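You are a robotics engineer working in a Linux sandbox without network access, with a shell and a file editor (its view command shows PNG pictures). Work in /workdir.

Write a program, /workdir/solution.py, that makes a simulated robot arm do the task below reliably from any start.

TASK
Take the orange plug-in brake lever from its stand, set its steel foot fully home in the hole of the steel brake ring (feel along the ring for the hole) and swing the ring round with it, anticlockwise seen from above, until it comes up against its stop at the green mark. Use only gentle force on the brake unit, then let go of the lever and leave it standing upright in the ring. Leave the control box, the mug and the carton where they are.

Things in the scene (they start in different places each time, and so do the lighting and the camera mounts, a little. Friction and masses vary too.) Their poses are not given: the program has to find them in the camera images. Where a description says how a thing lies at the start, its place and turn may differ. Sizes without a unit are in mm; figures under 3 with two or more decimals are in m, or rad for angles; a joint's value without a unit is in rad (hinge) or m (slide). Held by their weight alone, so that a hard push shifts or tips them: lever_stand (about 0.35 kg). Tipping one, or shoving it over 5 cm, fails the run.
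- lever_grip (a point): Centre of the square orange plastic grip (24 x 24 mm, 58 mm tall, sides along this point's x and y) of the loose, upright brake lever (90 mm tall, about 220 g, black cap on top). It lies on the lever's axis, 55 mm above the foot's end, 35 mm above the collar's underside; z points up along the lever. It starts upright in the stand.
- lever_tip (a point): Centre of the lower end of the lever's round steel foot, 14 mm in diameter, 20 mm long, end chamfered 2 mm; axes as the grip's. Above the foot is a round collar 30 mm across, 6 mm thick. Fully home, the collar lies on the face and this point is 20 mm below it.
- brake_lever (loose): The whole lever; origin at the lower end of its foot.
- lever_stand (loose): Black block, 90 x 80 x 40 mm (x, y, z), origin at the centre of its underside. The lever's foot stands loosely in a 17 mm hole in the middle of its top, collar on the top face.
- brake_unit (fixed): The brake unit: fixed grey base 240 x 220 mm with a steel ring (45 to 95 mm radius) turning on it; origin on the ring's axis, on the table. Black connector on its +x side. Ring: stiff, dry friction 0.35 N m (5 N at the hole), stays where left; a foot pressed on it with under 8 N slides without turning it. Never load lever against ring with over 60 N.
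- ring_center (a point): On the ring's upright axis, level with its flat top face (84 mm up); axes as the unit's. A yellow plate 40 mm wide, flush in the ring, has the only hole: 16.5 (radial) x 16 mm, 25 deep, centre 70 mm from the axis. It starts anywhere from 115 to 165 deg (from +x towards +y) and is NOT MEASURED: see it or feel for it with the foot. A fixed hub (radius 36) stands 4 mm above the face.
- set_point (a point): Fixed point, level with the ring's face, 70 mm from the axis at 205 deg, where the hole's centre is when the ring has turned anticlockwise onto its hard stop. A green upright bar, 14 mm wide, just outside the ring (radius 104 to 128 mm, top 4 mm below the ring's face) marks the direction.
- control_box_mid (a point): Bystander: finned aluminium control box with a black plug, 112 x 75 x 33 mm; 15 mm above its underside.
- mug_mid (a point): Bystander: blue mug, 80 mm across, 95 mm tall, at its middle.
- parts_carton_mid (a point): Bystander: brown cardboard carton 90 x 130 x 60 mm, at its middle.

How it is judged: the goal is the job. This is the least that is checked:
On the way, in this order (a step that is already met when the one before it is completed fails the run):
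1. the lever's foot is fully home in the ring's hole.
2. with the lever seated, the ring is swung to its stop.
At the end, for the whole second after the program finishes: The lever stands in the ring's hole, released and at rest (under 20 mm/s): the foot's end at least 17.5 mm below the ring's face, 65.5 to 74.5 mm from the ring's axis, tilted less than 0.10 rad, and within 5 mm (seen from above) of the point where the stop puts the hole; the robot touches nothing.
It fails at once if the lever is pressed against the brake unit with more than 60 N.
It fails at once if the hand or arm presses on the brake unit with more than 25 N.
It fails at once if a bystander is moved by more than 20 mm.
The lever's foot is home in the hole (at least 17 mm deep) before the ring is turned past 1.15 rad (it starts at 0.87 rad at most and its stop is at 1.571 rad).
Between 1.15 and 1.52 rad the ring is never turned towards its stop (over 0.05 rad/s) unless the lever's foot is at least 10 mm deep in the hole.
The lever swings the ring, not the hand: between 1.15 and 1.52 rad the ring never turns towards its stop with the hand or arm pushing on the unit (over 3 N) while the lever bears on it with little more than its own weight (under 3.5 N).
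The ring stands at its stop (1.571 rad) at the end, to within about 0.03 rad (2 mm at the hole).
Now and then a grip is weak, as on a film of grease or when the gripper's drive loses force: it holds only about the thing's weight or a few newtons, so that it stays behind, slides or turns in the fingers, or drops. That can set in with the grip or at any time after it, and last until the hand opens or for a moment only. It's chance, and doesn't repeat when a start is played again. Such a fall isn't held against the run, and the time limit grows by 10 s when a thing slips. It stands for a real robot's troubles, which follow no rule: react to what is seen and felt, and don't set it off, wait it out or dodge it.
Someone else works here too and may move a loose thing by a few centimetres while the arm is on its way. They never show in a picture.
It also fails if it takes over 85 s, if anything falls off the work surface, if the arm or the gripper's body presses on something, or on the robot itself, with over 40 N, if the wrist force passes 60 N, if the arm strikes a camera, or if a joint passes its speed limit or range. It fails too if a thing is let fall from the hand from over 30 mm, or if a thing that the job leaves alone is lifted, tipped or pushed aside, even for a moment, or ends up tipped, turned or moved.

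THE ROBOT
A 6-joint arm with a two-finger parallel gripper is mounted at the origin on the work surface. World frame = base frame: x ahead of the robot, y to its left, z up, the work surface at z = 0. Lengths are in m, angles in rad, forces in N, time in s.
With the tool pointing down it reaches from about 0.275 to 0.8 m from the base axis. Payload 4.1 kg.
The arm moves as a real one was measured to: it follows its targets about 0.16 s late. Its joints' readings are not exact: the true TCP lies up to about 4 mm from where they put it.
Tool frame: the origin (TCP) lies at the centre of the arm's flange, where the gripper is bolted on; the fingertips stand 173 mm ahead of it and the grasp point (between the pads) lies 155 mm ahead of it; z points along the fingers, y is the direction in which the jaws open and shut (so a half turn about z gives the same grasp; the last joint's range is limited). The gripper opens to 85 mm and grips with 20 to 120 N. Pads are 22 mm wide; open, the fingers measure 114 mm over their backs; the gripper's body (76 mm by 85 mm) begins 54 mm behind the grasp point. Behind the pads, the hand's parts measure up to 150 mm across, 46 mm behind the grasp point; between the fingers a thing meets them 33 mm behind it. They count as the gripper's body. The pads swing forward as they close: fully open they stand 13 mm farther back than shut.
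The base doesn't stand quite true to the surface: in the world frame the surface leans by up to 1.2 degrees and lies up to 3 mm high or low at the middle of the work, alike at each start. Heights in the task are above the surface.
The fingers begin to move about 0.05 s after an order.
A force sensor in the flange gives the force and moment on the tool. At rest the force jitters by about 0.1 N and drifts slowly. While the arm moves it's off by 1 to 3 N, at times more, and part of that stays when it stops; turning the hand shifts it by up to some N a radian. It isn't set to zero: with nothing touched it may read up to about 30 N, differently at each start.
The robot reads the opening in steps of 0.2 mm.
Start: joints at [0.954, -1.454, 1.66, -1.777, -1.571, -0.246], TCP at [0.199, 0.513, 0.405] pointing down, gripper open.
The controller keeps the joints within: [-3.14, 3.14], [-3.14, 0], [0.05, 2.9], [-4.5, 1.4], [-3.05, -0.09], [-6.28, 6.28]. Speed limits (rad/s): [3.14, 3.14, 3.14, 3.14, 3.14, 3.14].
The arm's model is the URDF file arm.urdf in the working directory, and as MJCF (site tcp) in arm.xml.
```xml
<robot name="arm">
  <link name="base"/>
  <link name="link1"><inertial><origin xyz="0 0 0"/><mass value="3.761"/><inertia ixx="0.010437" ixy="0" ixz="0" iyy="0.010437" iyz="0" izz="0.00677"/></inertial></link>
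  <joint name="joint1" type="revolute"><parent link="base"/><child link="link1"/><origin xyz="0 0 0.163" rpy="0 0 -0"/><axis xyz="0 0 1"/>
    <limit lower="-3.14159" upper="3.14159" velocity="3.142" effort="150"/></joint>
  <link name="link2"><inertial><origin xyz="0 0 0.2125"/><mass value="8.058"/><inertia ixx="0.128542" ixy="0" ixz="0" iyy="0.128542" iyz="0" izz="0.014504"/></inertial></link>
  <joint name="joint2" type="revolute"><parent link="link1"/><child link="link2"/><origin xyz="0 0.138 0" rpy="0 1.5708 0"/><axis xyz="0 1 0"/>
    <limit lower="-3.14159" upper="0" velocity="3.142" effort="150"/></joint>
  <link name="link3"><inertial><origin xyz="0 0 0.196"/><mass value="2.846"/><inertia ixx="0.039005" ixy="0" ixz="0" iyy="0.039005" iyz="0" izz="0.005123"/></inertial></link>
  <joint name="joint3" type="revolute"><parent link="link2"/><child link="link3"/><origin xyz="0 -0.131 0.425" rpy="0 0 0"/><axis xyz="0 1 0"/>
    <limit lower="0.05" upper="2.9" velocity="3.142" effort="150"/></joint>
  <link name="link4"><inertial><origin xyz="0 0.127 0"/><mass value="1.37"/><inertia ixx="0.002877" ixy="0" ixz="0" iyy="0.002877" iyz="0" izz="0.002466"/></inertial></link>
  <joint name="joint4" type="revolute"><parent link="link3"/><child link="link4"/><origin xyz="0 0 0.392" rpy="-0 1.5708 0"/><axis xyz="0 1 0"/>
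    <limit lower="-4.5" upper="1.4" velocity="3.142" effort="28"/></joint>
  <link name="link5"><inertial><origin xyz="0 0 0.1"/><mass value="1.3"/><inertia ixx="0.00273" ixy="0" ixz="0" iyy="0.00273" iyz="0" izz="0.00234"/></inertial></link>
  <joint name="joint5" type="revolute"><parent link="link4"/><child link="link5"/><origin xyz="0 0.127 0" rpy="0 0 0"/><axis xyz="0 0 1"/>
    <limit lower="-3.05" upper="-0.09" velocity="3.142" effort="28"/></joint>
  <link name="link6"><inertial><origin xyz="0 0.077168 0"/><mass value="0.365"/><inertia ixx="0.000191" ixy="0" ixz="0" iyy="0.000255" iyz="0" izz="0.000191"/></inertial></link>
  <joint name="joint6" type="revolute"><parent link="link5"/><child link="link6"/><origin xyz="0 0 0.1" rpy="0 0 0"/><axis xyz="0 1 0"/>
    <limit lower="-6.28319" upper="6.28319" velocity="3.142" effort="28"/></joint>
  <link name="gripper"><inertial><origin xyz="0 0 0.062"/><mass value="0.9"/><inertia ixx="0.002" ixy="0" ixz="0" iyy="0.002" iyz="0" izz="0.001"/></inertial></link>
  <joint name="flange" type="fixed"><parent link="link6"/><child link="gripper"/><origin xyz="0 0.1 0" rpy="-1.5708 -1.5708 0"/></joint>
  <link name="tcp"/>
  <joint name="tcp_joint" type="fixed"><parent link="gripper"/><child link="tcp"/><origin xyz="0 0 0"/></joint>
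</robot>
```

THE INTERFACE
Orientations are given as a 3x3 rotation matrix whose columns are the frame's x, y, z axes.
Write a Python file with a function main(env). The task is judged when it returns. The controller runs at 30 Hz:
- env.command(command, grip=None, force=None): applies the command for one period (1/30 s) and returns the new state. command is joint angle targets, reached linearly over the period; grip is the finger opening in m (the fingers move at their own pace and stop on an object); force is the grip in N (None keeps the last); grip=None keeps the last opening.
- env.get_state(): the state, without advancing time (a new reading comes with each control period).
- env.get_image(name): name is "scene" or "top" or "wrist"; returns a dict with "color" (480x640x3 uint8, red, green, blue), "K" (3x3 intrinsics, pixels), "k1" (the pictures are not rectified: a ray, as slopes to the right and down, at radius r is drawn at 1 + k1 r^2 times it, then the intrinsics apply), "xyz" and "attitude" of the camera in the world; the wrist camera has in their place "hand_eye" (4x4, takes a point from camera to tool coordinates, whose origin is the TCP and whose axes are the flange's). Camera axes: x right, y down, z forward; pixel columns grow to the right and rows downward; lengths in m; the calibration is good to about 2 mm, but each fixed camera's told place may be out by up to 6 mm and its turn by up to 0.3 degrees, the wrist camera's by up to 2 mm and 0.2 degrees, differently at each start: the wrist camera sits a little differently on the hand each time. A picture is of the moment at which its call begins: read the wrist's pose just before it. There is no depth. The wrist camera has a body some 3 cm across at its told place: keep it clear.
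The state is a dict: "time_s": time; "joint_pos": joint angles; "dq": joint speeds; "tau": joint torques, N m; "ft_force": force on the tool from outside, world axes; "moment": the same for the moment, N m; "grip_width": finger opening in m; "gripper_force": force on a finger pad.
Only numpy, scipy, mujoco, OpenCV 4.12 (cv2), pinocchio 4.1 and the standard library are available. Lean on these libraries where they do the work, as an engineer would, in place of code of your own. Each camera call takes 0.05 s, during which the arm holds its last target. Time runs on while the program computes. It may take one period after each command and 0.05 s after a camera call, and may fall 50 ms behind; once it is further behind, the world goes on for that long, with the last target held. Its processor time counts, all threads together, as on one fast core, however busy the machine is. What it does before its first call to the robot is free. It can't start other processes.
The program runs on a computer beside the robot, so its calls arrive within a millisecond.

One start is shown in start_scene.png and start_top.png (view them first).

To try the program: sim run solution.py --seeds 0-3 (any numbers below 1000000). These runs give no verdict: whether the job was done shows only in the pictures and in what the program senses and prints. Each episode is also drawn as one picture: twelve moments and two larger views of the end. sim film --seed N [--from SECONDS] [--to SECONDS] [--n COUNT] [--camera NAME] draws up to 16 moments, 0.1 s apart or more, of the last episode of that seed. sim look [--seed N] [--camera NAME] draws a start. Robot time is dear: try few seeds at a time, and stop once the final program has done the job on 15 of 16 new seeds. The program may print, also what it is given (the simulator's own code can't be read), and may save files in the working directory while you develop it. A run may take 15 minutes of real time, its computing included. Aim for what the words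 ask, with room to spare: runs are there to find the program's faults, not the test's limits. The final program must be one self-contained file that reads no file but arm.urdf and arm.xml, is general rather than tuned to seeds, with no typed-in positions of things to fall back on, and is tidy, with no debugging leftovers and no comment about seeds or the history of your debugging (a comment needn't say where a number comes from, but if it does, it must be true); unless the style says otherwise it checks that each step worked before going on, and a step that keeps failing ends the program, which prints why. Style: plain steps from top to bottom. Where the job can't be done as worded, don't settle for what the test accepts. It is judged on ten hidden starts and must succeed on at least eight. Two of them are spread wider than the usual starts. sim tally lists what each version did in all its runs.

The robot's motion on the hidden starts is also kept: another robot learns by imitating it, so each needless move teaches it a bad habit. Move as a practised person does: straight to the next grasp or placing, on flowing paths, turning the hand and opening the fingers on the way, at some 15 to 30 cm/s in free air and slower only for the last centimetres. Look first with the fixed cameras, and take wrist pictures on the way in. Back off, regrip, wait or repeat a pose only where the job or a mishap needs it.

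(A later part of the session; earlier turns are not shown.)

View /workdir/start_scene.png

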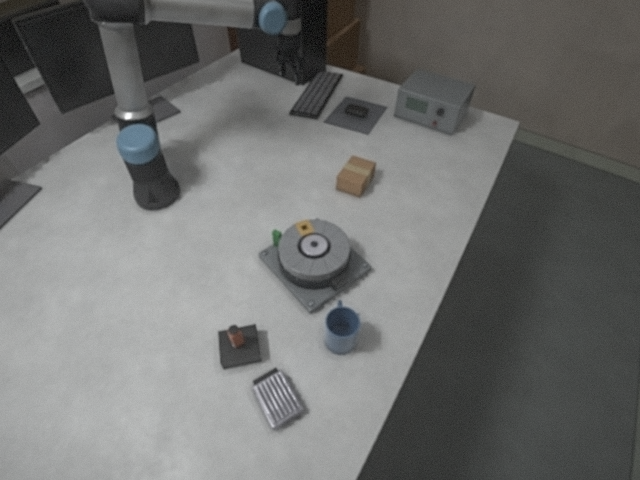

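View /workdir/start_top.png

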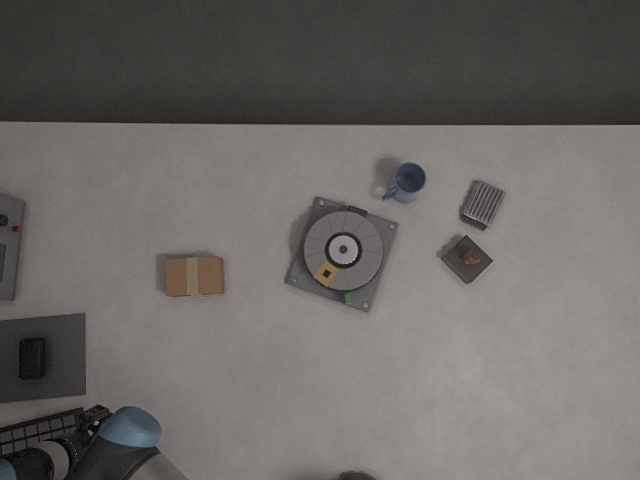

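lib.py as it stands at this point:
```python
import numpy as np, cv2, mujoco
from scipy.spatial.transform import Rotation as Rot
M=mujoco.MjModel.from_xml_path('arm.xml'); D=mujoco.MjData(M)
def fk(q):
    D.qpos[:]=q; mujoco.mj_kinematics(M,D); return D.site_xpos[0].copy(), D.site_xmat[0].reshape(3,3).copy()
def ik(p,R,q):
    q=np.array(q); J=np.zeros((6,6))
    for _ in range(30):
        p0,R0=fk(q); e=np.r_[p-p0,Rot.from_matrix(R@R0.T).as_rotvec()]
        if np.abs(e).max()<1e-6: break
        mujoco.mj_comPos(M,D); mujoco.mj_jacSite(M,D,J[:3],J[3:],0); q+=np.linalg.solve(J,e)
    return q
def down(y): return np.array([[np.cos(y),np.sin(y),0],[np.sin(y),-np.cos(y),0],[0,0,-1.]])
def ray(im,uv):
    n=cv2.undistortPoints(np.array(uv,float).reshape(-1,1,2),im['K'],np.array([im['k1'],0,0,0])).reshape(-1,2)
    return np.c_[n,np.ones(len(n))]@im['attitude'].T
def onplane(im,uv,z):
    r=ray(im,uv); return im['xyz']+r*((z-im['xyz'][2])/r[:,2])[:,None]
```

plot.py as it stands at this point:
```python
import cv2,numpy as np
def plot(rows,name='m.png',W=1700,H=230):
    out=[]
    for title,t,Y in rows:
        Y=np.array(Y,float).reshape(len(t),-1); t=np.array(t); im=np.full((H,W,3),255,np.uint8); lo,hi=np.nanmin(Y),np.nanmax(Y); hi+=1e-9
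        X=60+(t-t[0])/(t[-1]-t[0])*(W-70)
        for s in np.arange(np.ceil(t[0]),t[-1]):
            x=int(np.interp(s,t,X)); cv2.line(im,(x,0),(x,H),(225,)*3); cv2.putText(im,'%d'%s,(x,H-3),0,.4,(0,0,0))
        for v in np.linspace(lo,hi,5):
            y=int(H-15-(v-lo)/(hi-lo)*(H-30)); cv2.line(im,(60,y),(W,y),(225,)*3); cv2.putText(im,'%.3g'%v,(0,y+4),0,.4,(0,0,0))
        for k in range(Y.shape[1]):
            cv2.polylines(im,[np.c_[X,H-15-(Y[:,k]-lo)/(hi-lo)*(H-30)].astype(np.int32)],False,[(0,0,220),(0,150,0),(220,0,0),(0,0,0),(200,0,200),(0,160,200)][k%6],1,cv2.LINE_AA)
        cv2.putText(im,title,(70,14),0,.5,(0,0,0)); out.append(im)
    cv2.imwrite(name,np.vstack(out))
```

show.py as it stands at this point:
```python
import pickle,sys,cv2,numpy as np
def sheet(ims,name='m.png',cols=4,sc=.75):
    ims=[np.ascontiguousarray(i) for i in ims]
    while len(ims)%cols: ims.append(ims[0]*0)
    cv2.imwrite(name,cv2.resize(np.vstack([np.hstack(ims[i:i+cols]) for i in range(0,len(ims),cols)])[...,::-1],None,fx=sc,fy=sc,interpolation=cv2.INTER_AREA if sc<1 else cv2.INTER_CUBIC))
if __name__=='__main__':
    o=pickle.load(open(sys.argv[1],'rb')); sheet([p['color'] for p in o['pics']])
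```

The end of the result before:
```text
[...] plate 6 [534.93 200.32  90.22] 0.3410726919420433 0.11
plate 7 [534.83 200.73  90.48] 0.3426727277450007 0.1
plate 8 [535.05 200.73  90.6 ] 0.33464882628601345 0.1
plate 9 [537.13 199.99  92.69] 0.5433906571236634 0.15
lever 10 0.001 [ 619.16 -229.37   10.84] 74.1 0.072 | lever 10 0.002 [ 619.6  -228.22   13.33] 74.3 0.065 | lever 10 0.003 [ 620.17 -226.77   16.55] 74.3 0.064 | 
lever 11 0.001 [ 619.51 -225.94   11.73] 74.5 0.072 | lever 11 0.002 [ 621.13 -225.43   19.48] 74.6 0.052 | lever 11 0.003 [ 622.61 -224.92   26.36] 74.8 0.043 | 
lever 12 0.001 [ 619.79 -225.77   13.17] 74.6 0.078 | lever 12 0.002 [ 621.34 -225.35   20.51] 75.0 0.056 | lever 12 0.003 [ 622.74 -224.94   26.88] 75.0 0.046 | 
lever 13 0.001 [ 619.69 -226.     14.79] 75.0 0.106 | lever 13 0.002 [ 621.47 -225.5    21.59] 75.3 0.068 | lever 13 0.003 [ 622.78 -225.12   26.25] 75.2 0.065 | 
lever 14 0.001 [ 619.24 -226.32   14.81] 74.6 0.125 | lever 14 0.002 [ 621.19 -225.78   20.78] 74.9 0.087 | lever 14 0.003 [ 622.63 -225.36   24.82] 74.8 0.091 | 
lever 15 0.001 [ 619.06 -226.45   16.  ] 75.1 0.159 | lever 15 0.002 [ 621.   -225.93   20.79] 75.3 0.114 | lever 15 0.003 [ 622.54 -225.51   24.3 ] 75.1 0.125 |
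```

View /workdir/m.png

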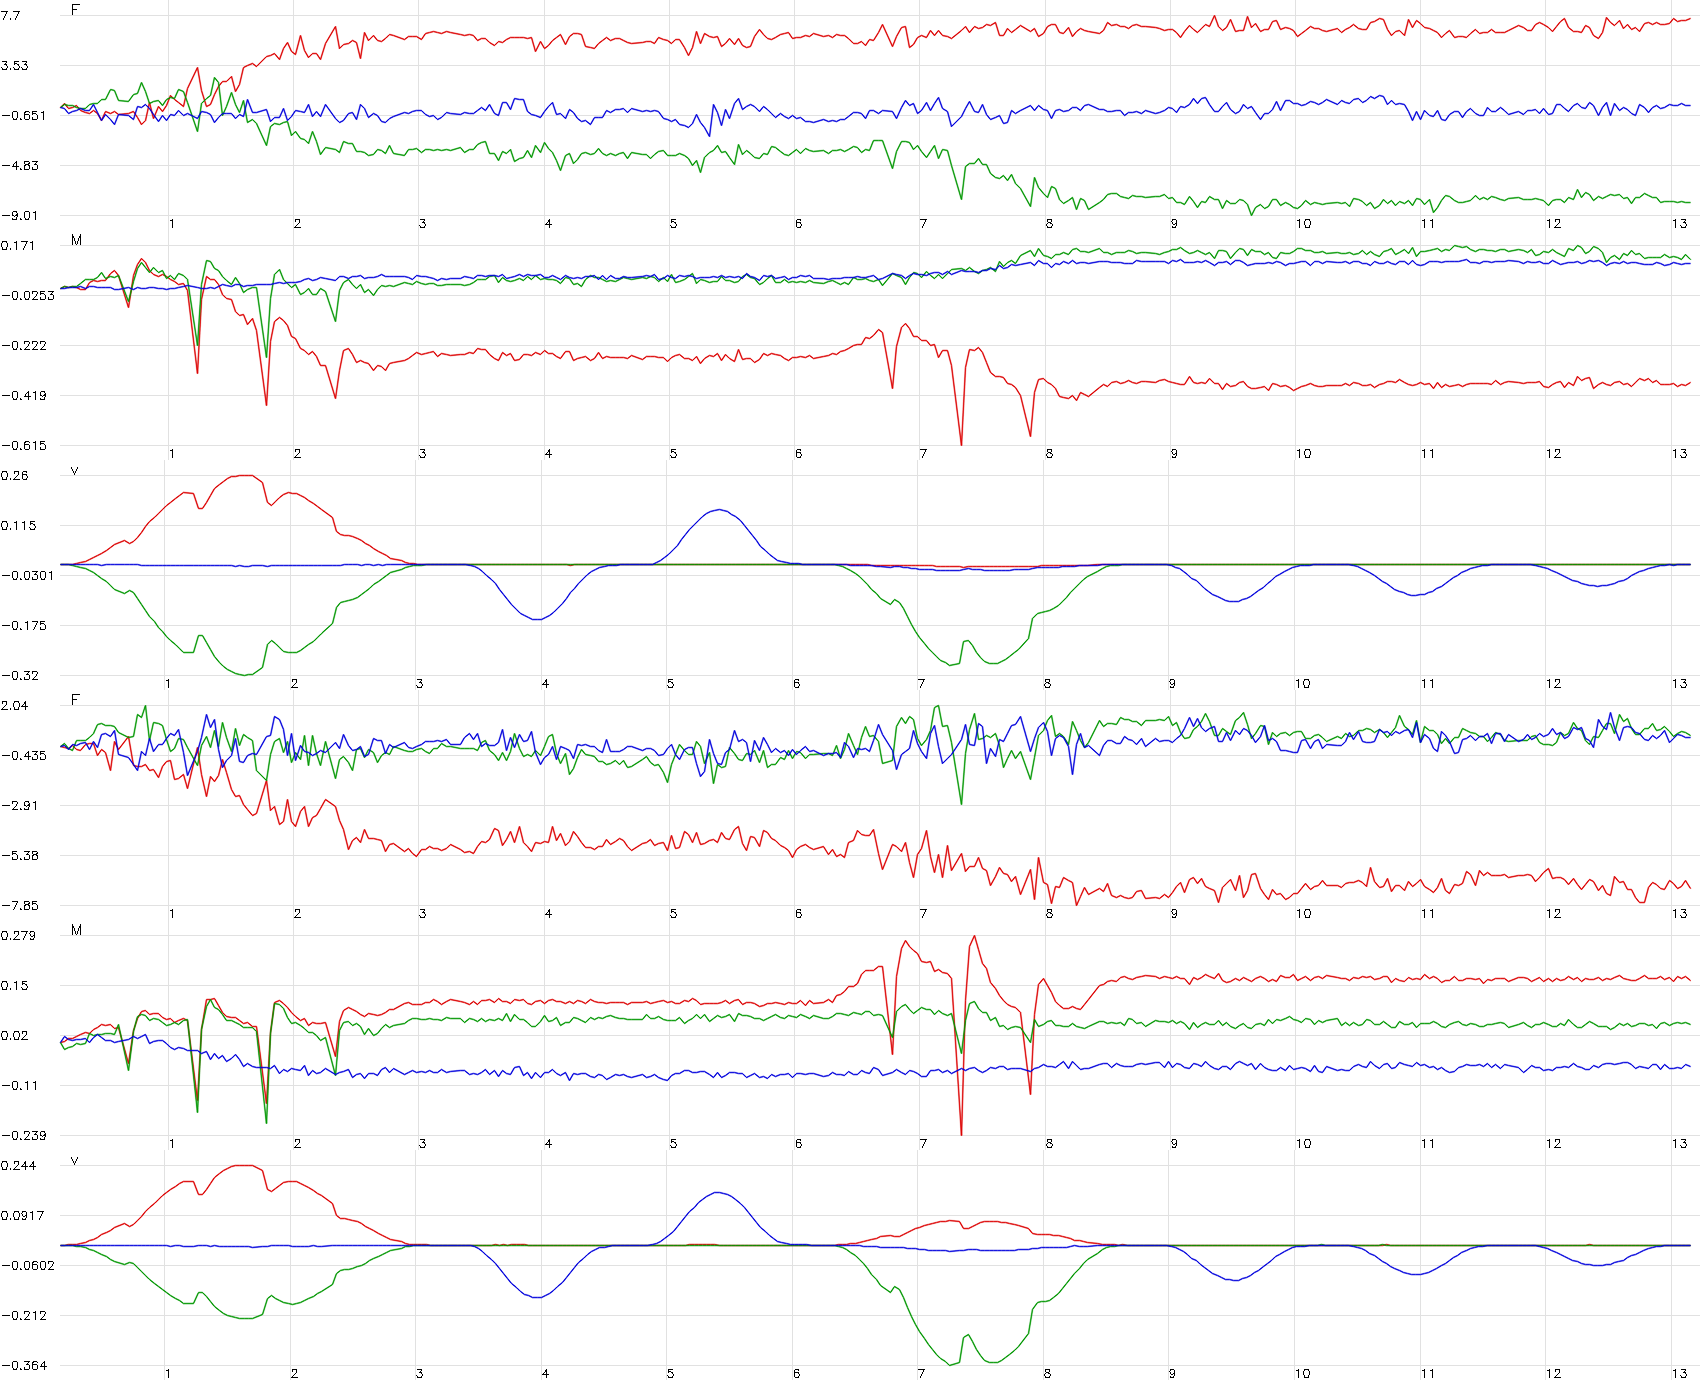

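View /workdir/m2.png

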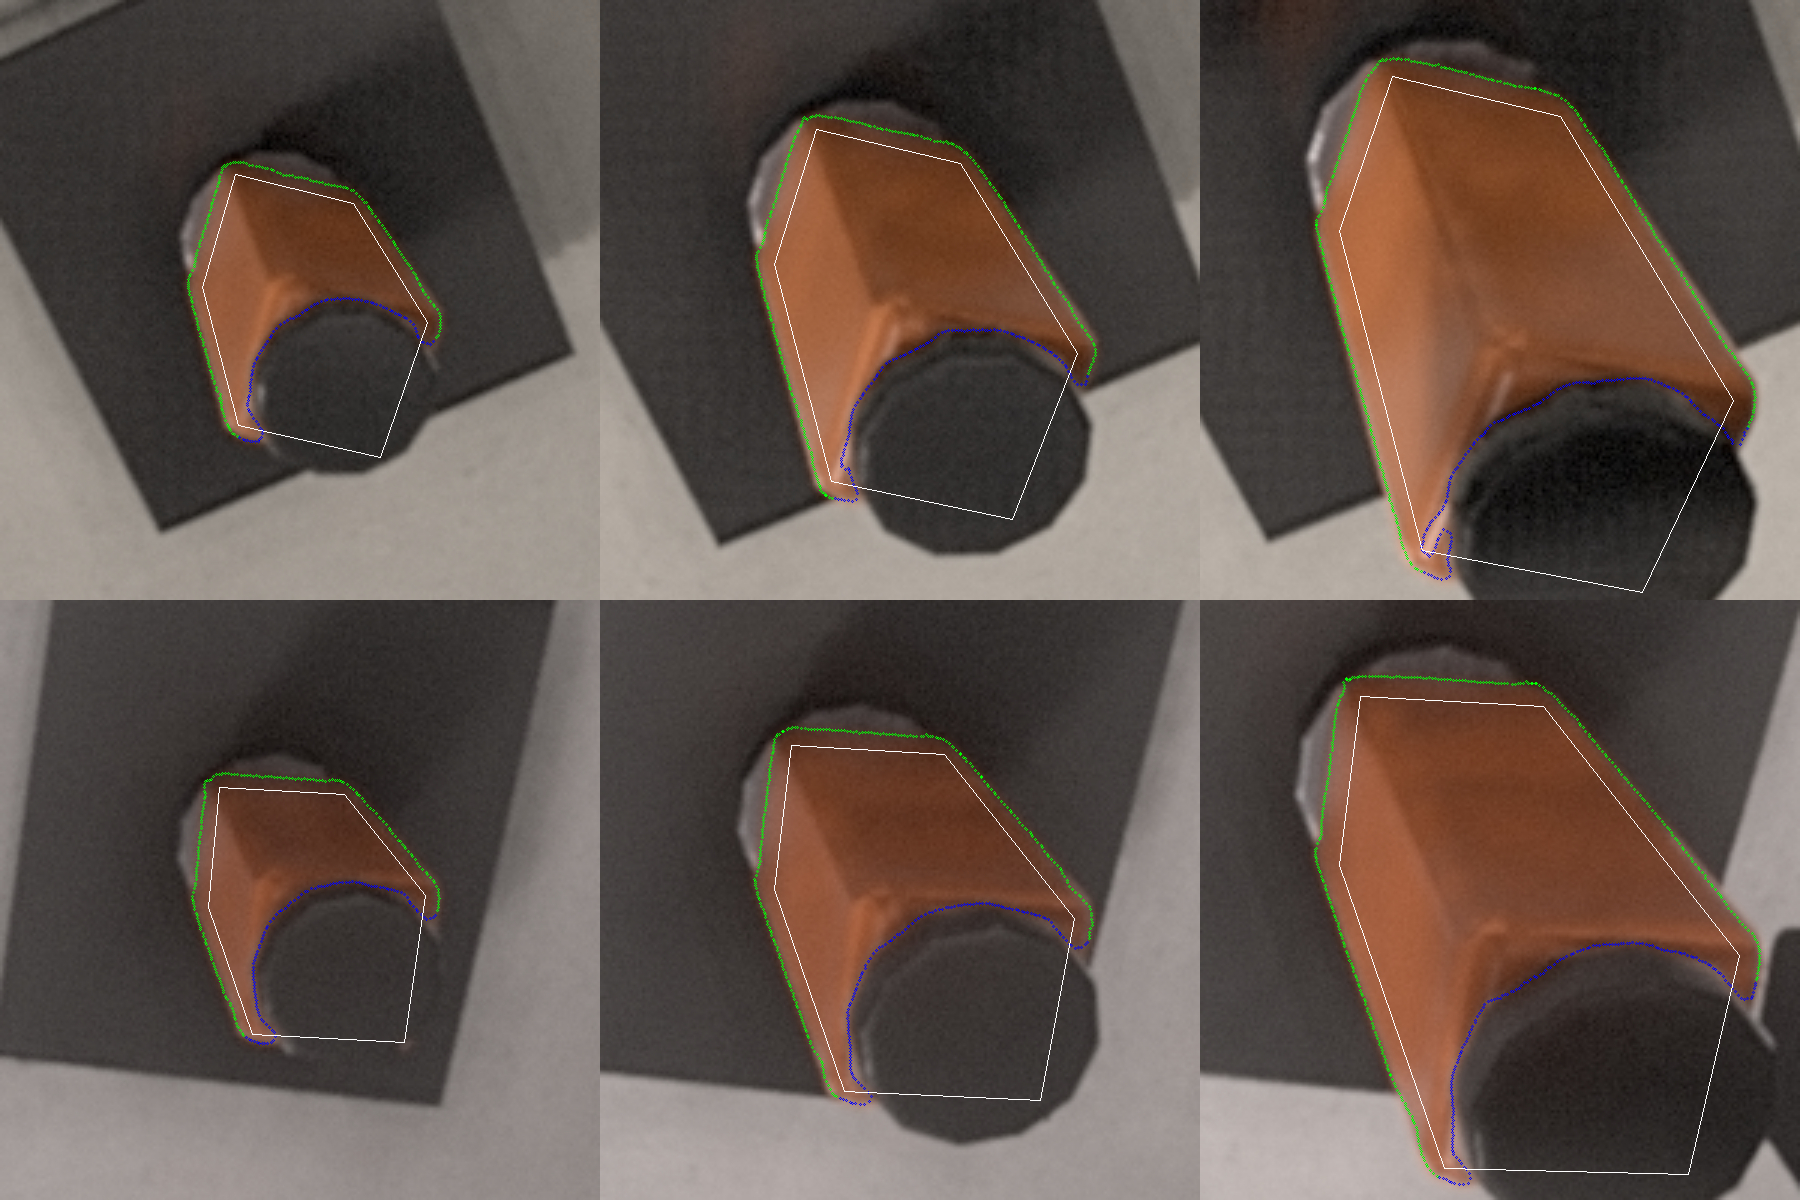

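```bash
cd /workdir; (cat lib.py; tail -n +2 vis.py) > probe2.py; cat >> probe2.py <<'E'
import pickle,time
a=np.linspace(0,6.28,12); CAP=np.vstack([np.c_[.0135*np.cos(a),.0135*np.sin(a),a*0+z] for z in(.084,.09)])
def blobs(im,h0,h1,s=.25):
    f=cv2.GaussianBlur(im['color'],(0,0),.7).astype(np.float32)
    w=np.median(f[200:400:4,100:540:4].reshape(-1,3),0); f=f/w*128
    hsv=cv2.cvtColor(f,cv2.COLOR_RGB2HSV)
    m=((hsv[...,1]>s)&(hsv[...,2]>40)&(hsv[...,0]>h0)&(hsv[...,0]<h1)).astype(np.uint8); m[:,:120]=0; m[:,580:]=0;m[:130]=0
    n,l,st,c=cv2.connectedComponentsWithStats(m); return c[1+np.argmax(st[1:,4])]
def lever(v):
    c,n=v.outline(3,26,.3,(1,-.5,-.5)); r=v.R@np.r_[n.mean(0),1]; p=v.p+r*(.075-v.p[2])/r[2]; p[2]=.02; rr=.002
    B=box(.024-2*rr,.024-2*rr,.026+rr,.084-rr); best=[]
    for y in (0,.5,1):
        x=np.r_[p,y]
        for it in range(3):
            k=sd(v.slopes(place(x,CAP)),n)*518>2
            z=((x[:3]+[0,0,.055]-v.p)@v.R)[2]
            res=least_squares(lambda x:(sd(v.slopes(place(x,B)),n[k])-rr/z)*518,x,loss='cauchy',f_scale=[3,1,.7][it],x_scale=[.001]*3+[.03]); x=res.x
        best.append((res.cost/k.sum(),x))
    return min(best,key=lambda b:b[0])[1]
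def plate(v):
    c,n=v.outline(33,60,.28,(.5,.5,-1)); r=v.R@np.r_[n.mean(0),1]; p=v.p+r*(.084-v.p[2])/r[2]
    return min((least_squares(lambda x:sd(v.slopes(place(x,box(.05,.04,0,0)[::2])),n)*518,np.r_[p,y],loss='cauchy',f_scale=.5,x_scale=[.001]*3+[.03]) for y in (0,1,2)),key=lambda r:r.cost).x
def main(env):
    log=[];pics=[]
    top=env.get_image('top');sc=env.get_image('scene')
    L=onplane(top,blobs(top,5,23),.075)[0]; H=onplane(top,blobs(top,35,55,.33),.084)[0]; print(L,H)
    q=env.get_state()['joint_pos']; cur=[fk(q)[0],1.2,q]
    def pic():
        s=env.get_state(); im=env.get_image('wrist'); im['s']=s; pics.append(im); return View(im,s['joint_pos'])
    def st(p,y,**k):
        q=ik(p,down(y),cur[2]); s=env.command(q,**k); log.append((q,s)); cur[:]=p,y,q; return s
    def wait(n,**k): return np.mean([st(cur[0],cur[1],**k)['ft_force'] for i in range(n)][-5:],0)
    def go(p,y,T,every=0):
        p0,y0,q=cur; n=int(T*30)
        for i in range(1,n+1):
            t=i/n; s=t**3*(10-15*t+6*t*t); st(p0+(p-p0)*s,y0+(y-y0)*s)
            if every and i%every==0: pic()
        wait(12); return pic()
    x=plate(go(np.r_[H[:2],.36],-.6,2.5)); H=x[:3]; ah=(x[3]-1)%np.pi+1; print(H,ah)
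    x=lever(go(np.r_[L[:2],.33],-.3,2)); y=(x[3]+.3+np.pi/4)%(np.pi/2)-np.pi/4-.3; wait(1,grip=.055)
    x=lever(go(np.r_[x[:2],.29],y,1)); print(x)
    go(x[:3]+[0,0,.218],y,1)
    wait(25,grip=0,force=60); pic()
    go(cur[0]+[0,0,.11],y,1,12)
    go(H+[0,0,.218+.04],ah-np.pi,2,15)
    go(H+[0,0,.218+.02],ah-np.pi,.7)
    go(H+[0,0,.218+.003],ah-np.pi,.7)
    f0=wait(6)
    for i in range(150):
        s=st(cur[0]-[0,0,.008/30],cur[1])
        if np.linalg.norm(s['ft_force']-f0)>8: break
    print('depth',H[2]+.218-cur[0][2]); wait(20); pic()
    for i in range(60):
        s=st(cur[0]+[0,0,.002/30],cur[1])
        if (s['ft_force']-f0)[2]<1.5: break
    wait(10)
    C=H-.07*np.array([np.cos(ah),np.sin(ah),0]); z=cur[0][2]; A=ah; f=[]
    while A<ah+1.8 and H[2]+.218-z>.015:
        A+=.2/30; t=np.array([-np.sin(A),np.cos(A),0]); s=st(np.r_[C[:2]+.07*np.array([np.cos(A),np.sin(A)]),z],A-np.pi)
        f.append(s['ft_force']); f0=f0+0
        if len(f)>30 and np.linalg.norm(f[-1]-f[-20])>9 or np.linalg.norm(f[-1]-f0)>30: break
    print('stop',A); wait(15); pic(); wait(20,grip=.055); pic(); go(cur[0]+[0,0,.06],cur[1],1)
    pickle.dump(dict(top=top,scene=sc,log=log,pics=pics),open('d/p2_%d.pkl'%(time.time()*1000),'wb'))
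E
sim run probe2.py --seeds 2-3; python3 -c "
from lib import *; from plot import *; from show import *; import pickle,glob
rows=[]
for f in sorted(glob.glob('d/p2*')):
    o=pickle.load(open(f,'rb')); L=o['log'][200:]; t=np.array([s['time_s'] for q,s in L])
    F=np.array([s['ft_force'] for q,s in L]); Mo=np.array([s['moment'] for q,s in L])
    P=np.array([fk(s['joint_pos'])[0] for q,s in L]); C=np.array([fk(q)[0] for q,s in L])
    rows+=[('F',t,F-F[0]),('err mm',t,np.clip(C-P,-.003,.003)*1000),('g',t,[(s['grip_width']*1000,s['gripper_force']) for q,s in L])]
plot(rows); sheet([p['color'] for p in o['pics'][2:]],'m2.png',5,.6)
"
```

View /workdir/m.png

View /workdir/m2.png

```text
seed 2: ran (31.95 s)
  peaks (forces smoothed over 0.04 s; joint_speed as a share of its limit): {'wrist_N': 25.41, 'joint_speed': 0.31}
  printed:
    [ 0.47691548 -0.09825413  0.075     ] [0.62152994 0.16905641 0.084     ]
    [0.61638319 0.16744709 0.08964042] 1.986938280907548
    [ 0.47186585 -0.10668752  0.02338886  0.88451562]
    depth 0.020466666666668965
    stop 3.4002716142409137
seed 3: ran (29.58 s, 0.27 s of it while the program computed)
  peaks (forces smoothed over 0.04 s; joint_speed as a share of its limit): {'wrist_N': 23.06, 'joint_speed': 0.32}
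  printed:
    [ 0.5328242 -0.2549754  0.075    ] [0.52222174 0.18427237 0.084     ]
    [0.52548626 0.18697599 0.09124666] 2.83007939011735
    [ 0.53265224 -0.25989032  0.0217284   0.90664992]
    depth 0.021266666666669043
    stop 3.7100793901173703
seed 2 drawn, picture: /workdir/pics/film_6_2.png
seed 3 drawn, picture: /workdir/pics/film_6_3.png
2 run
```

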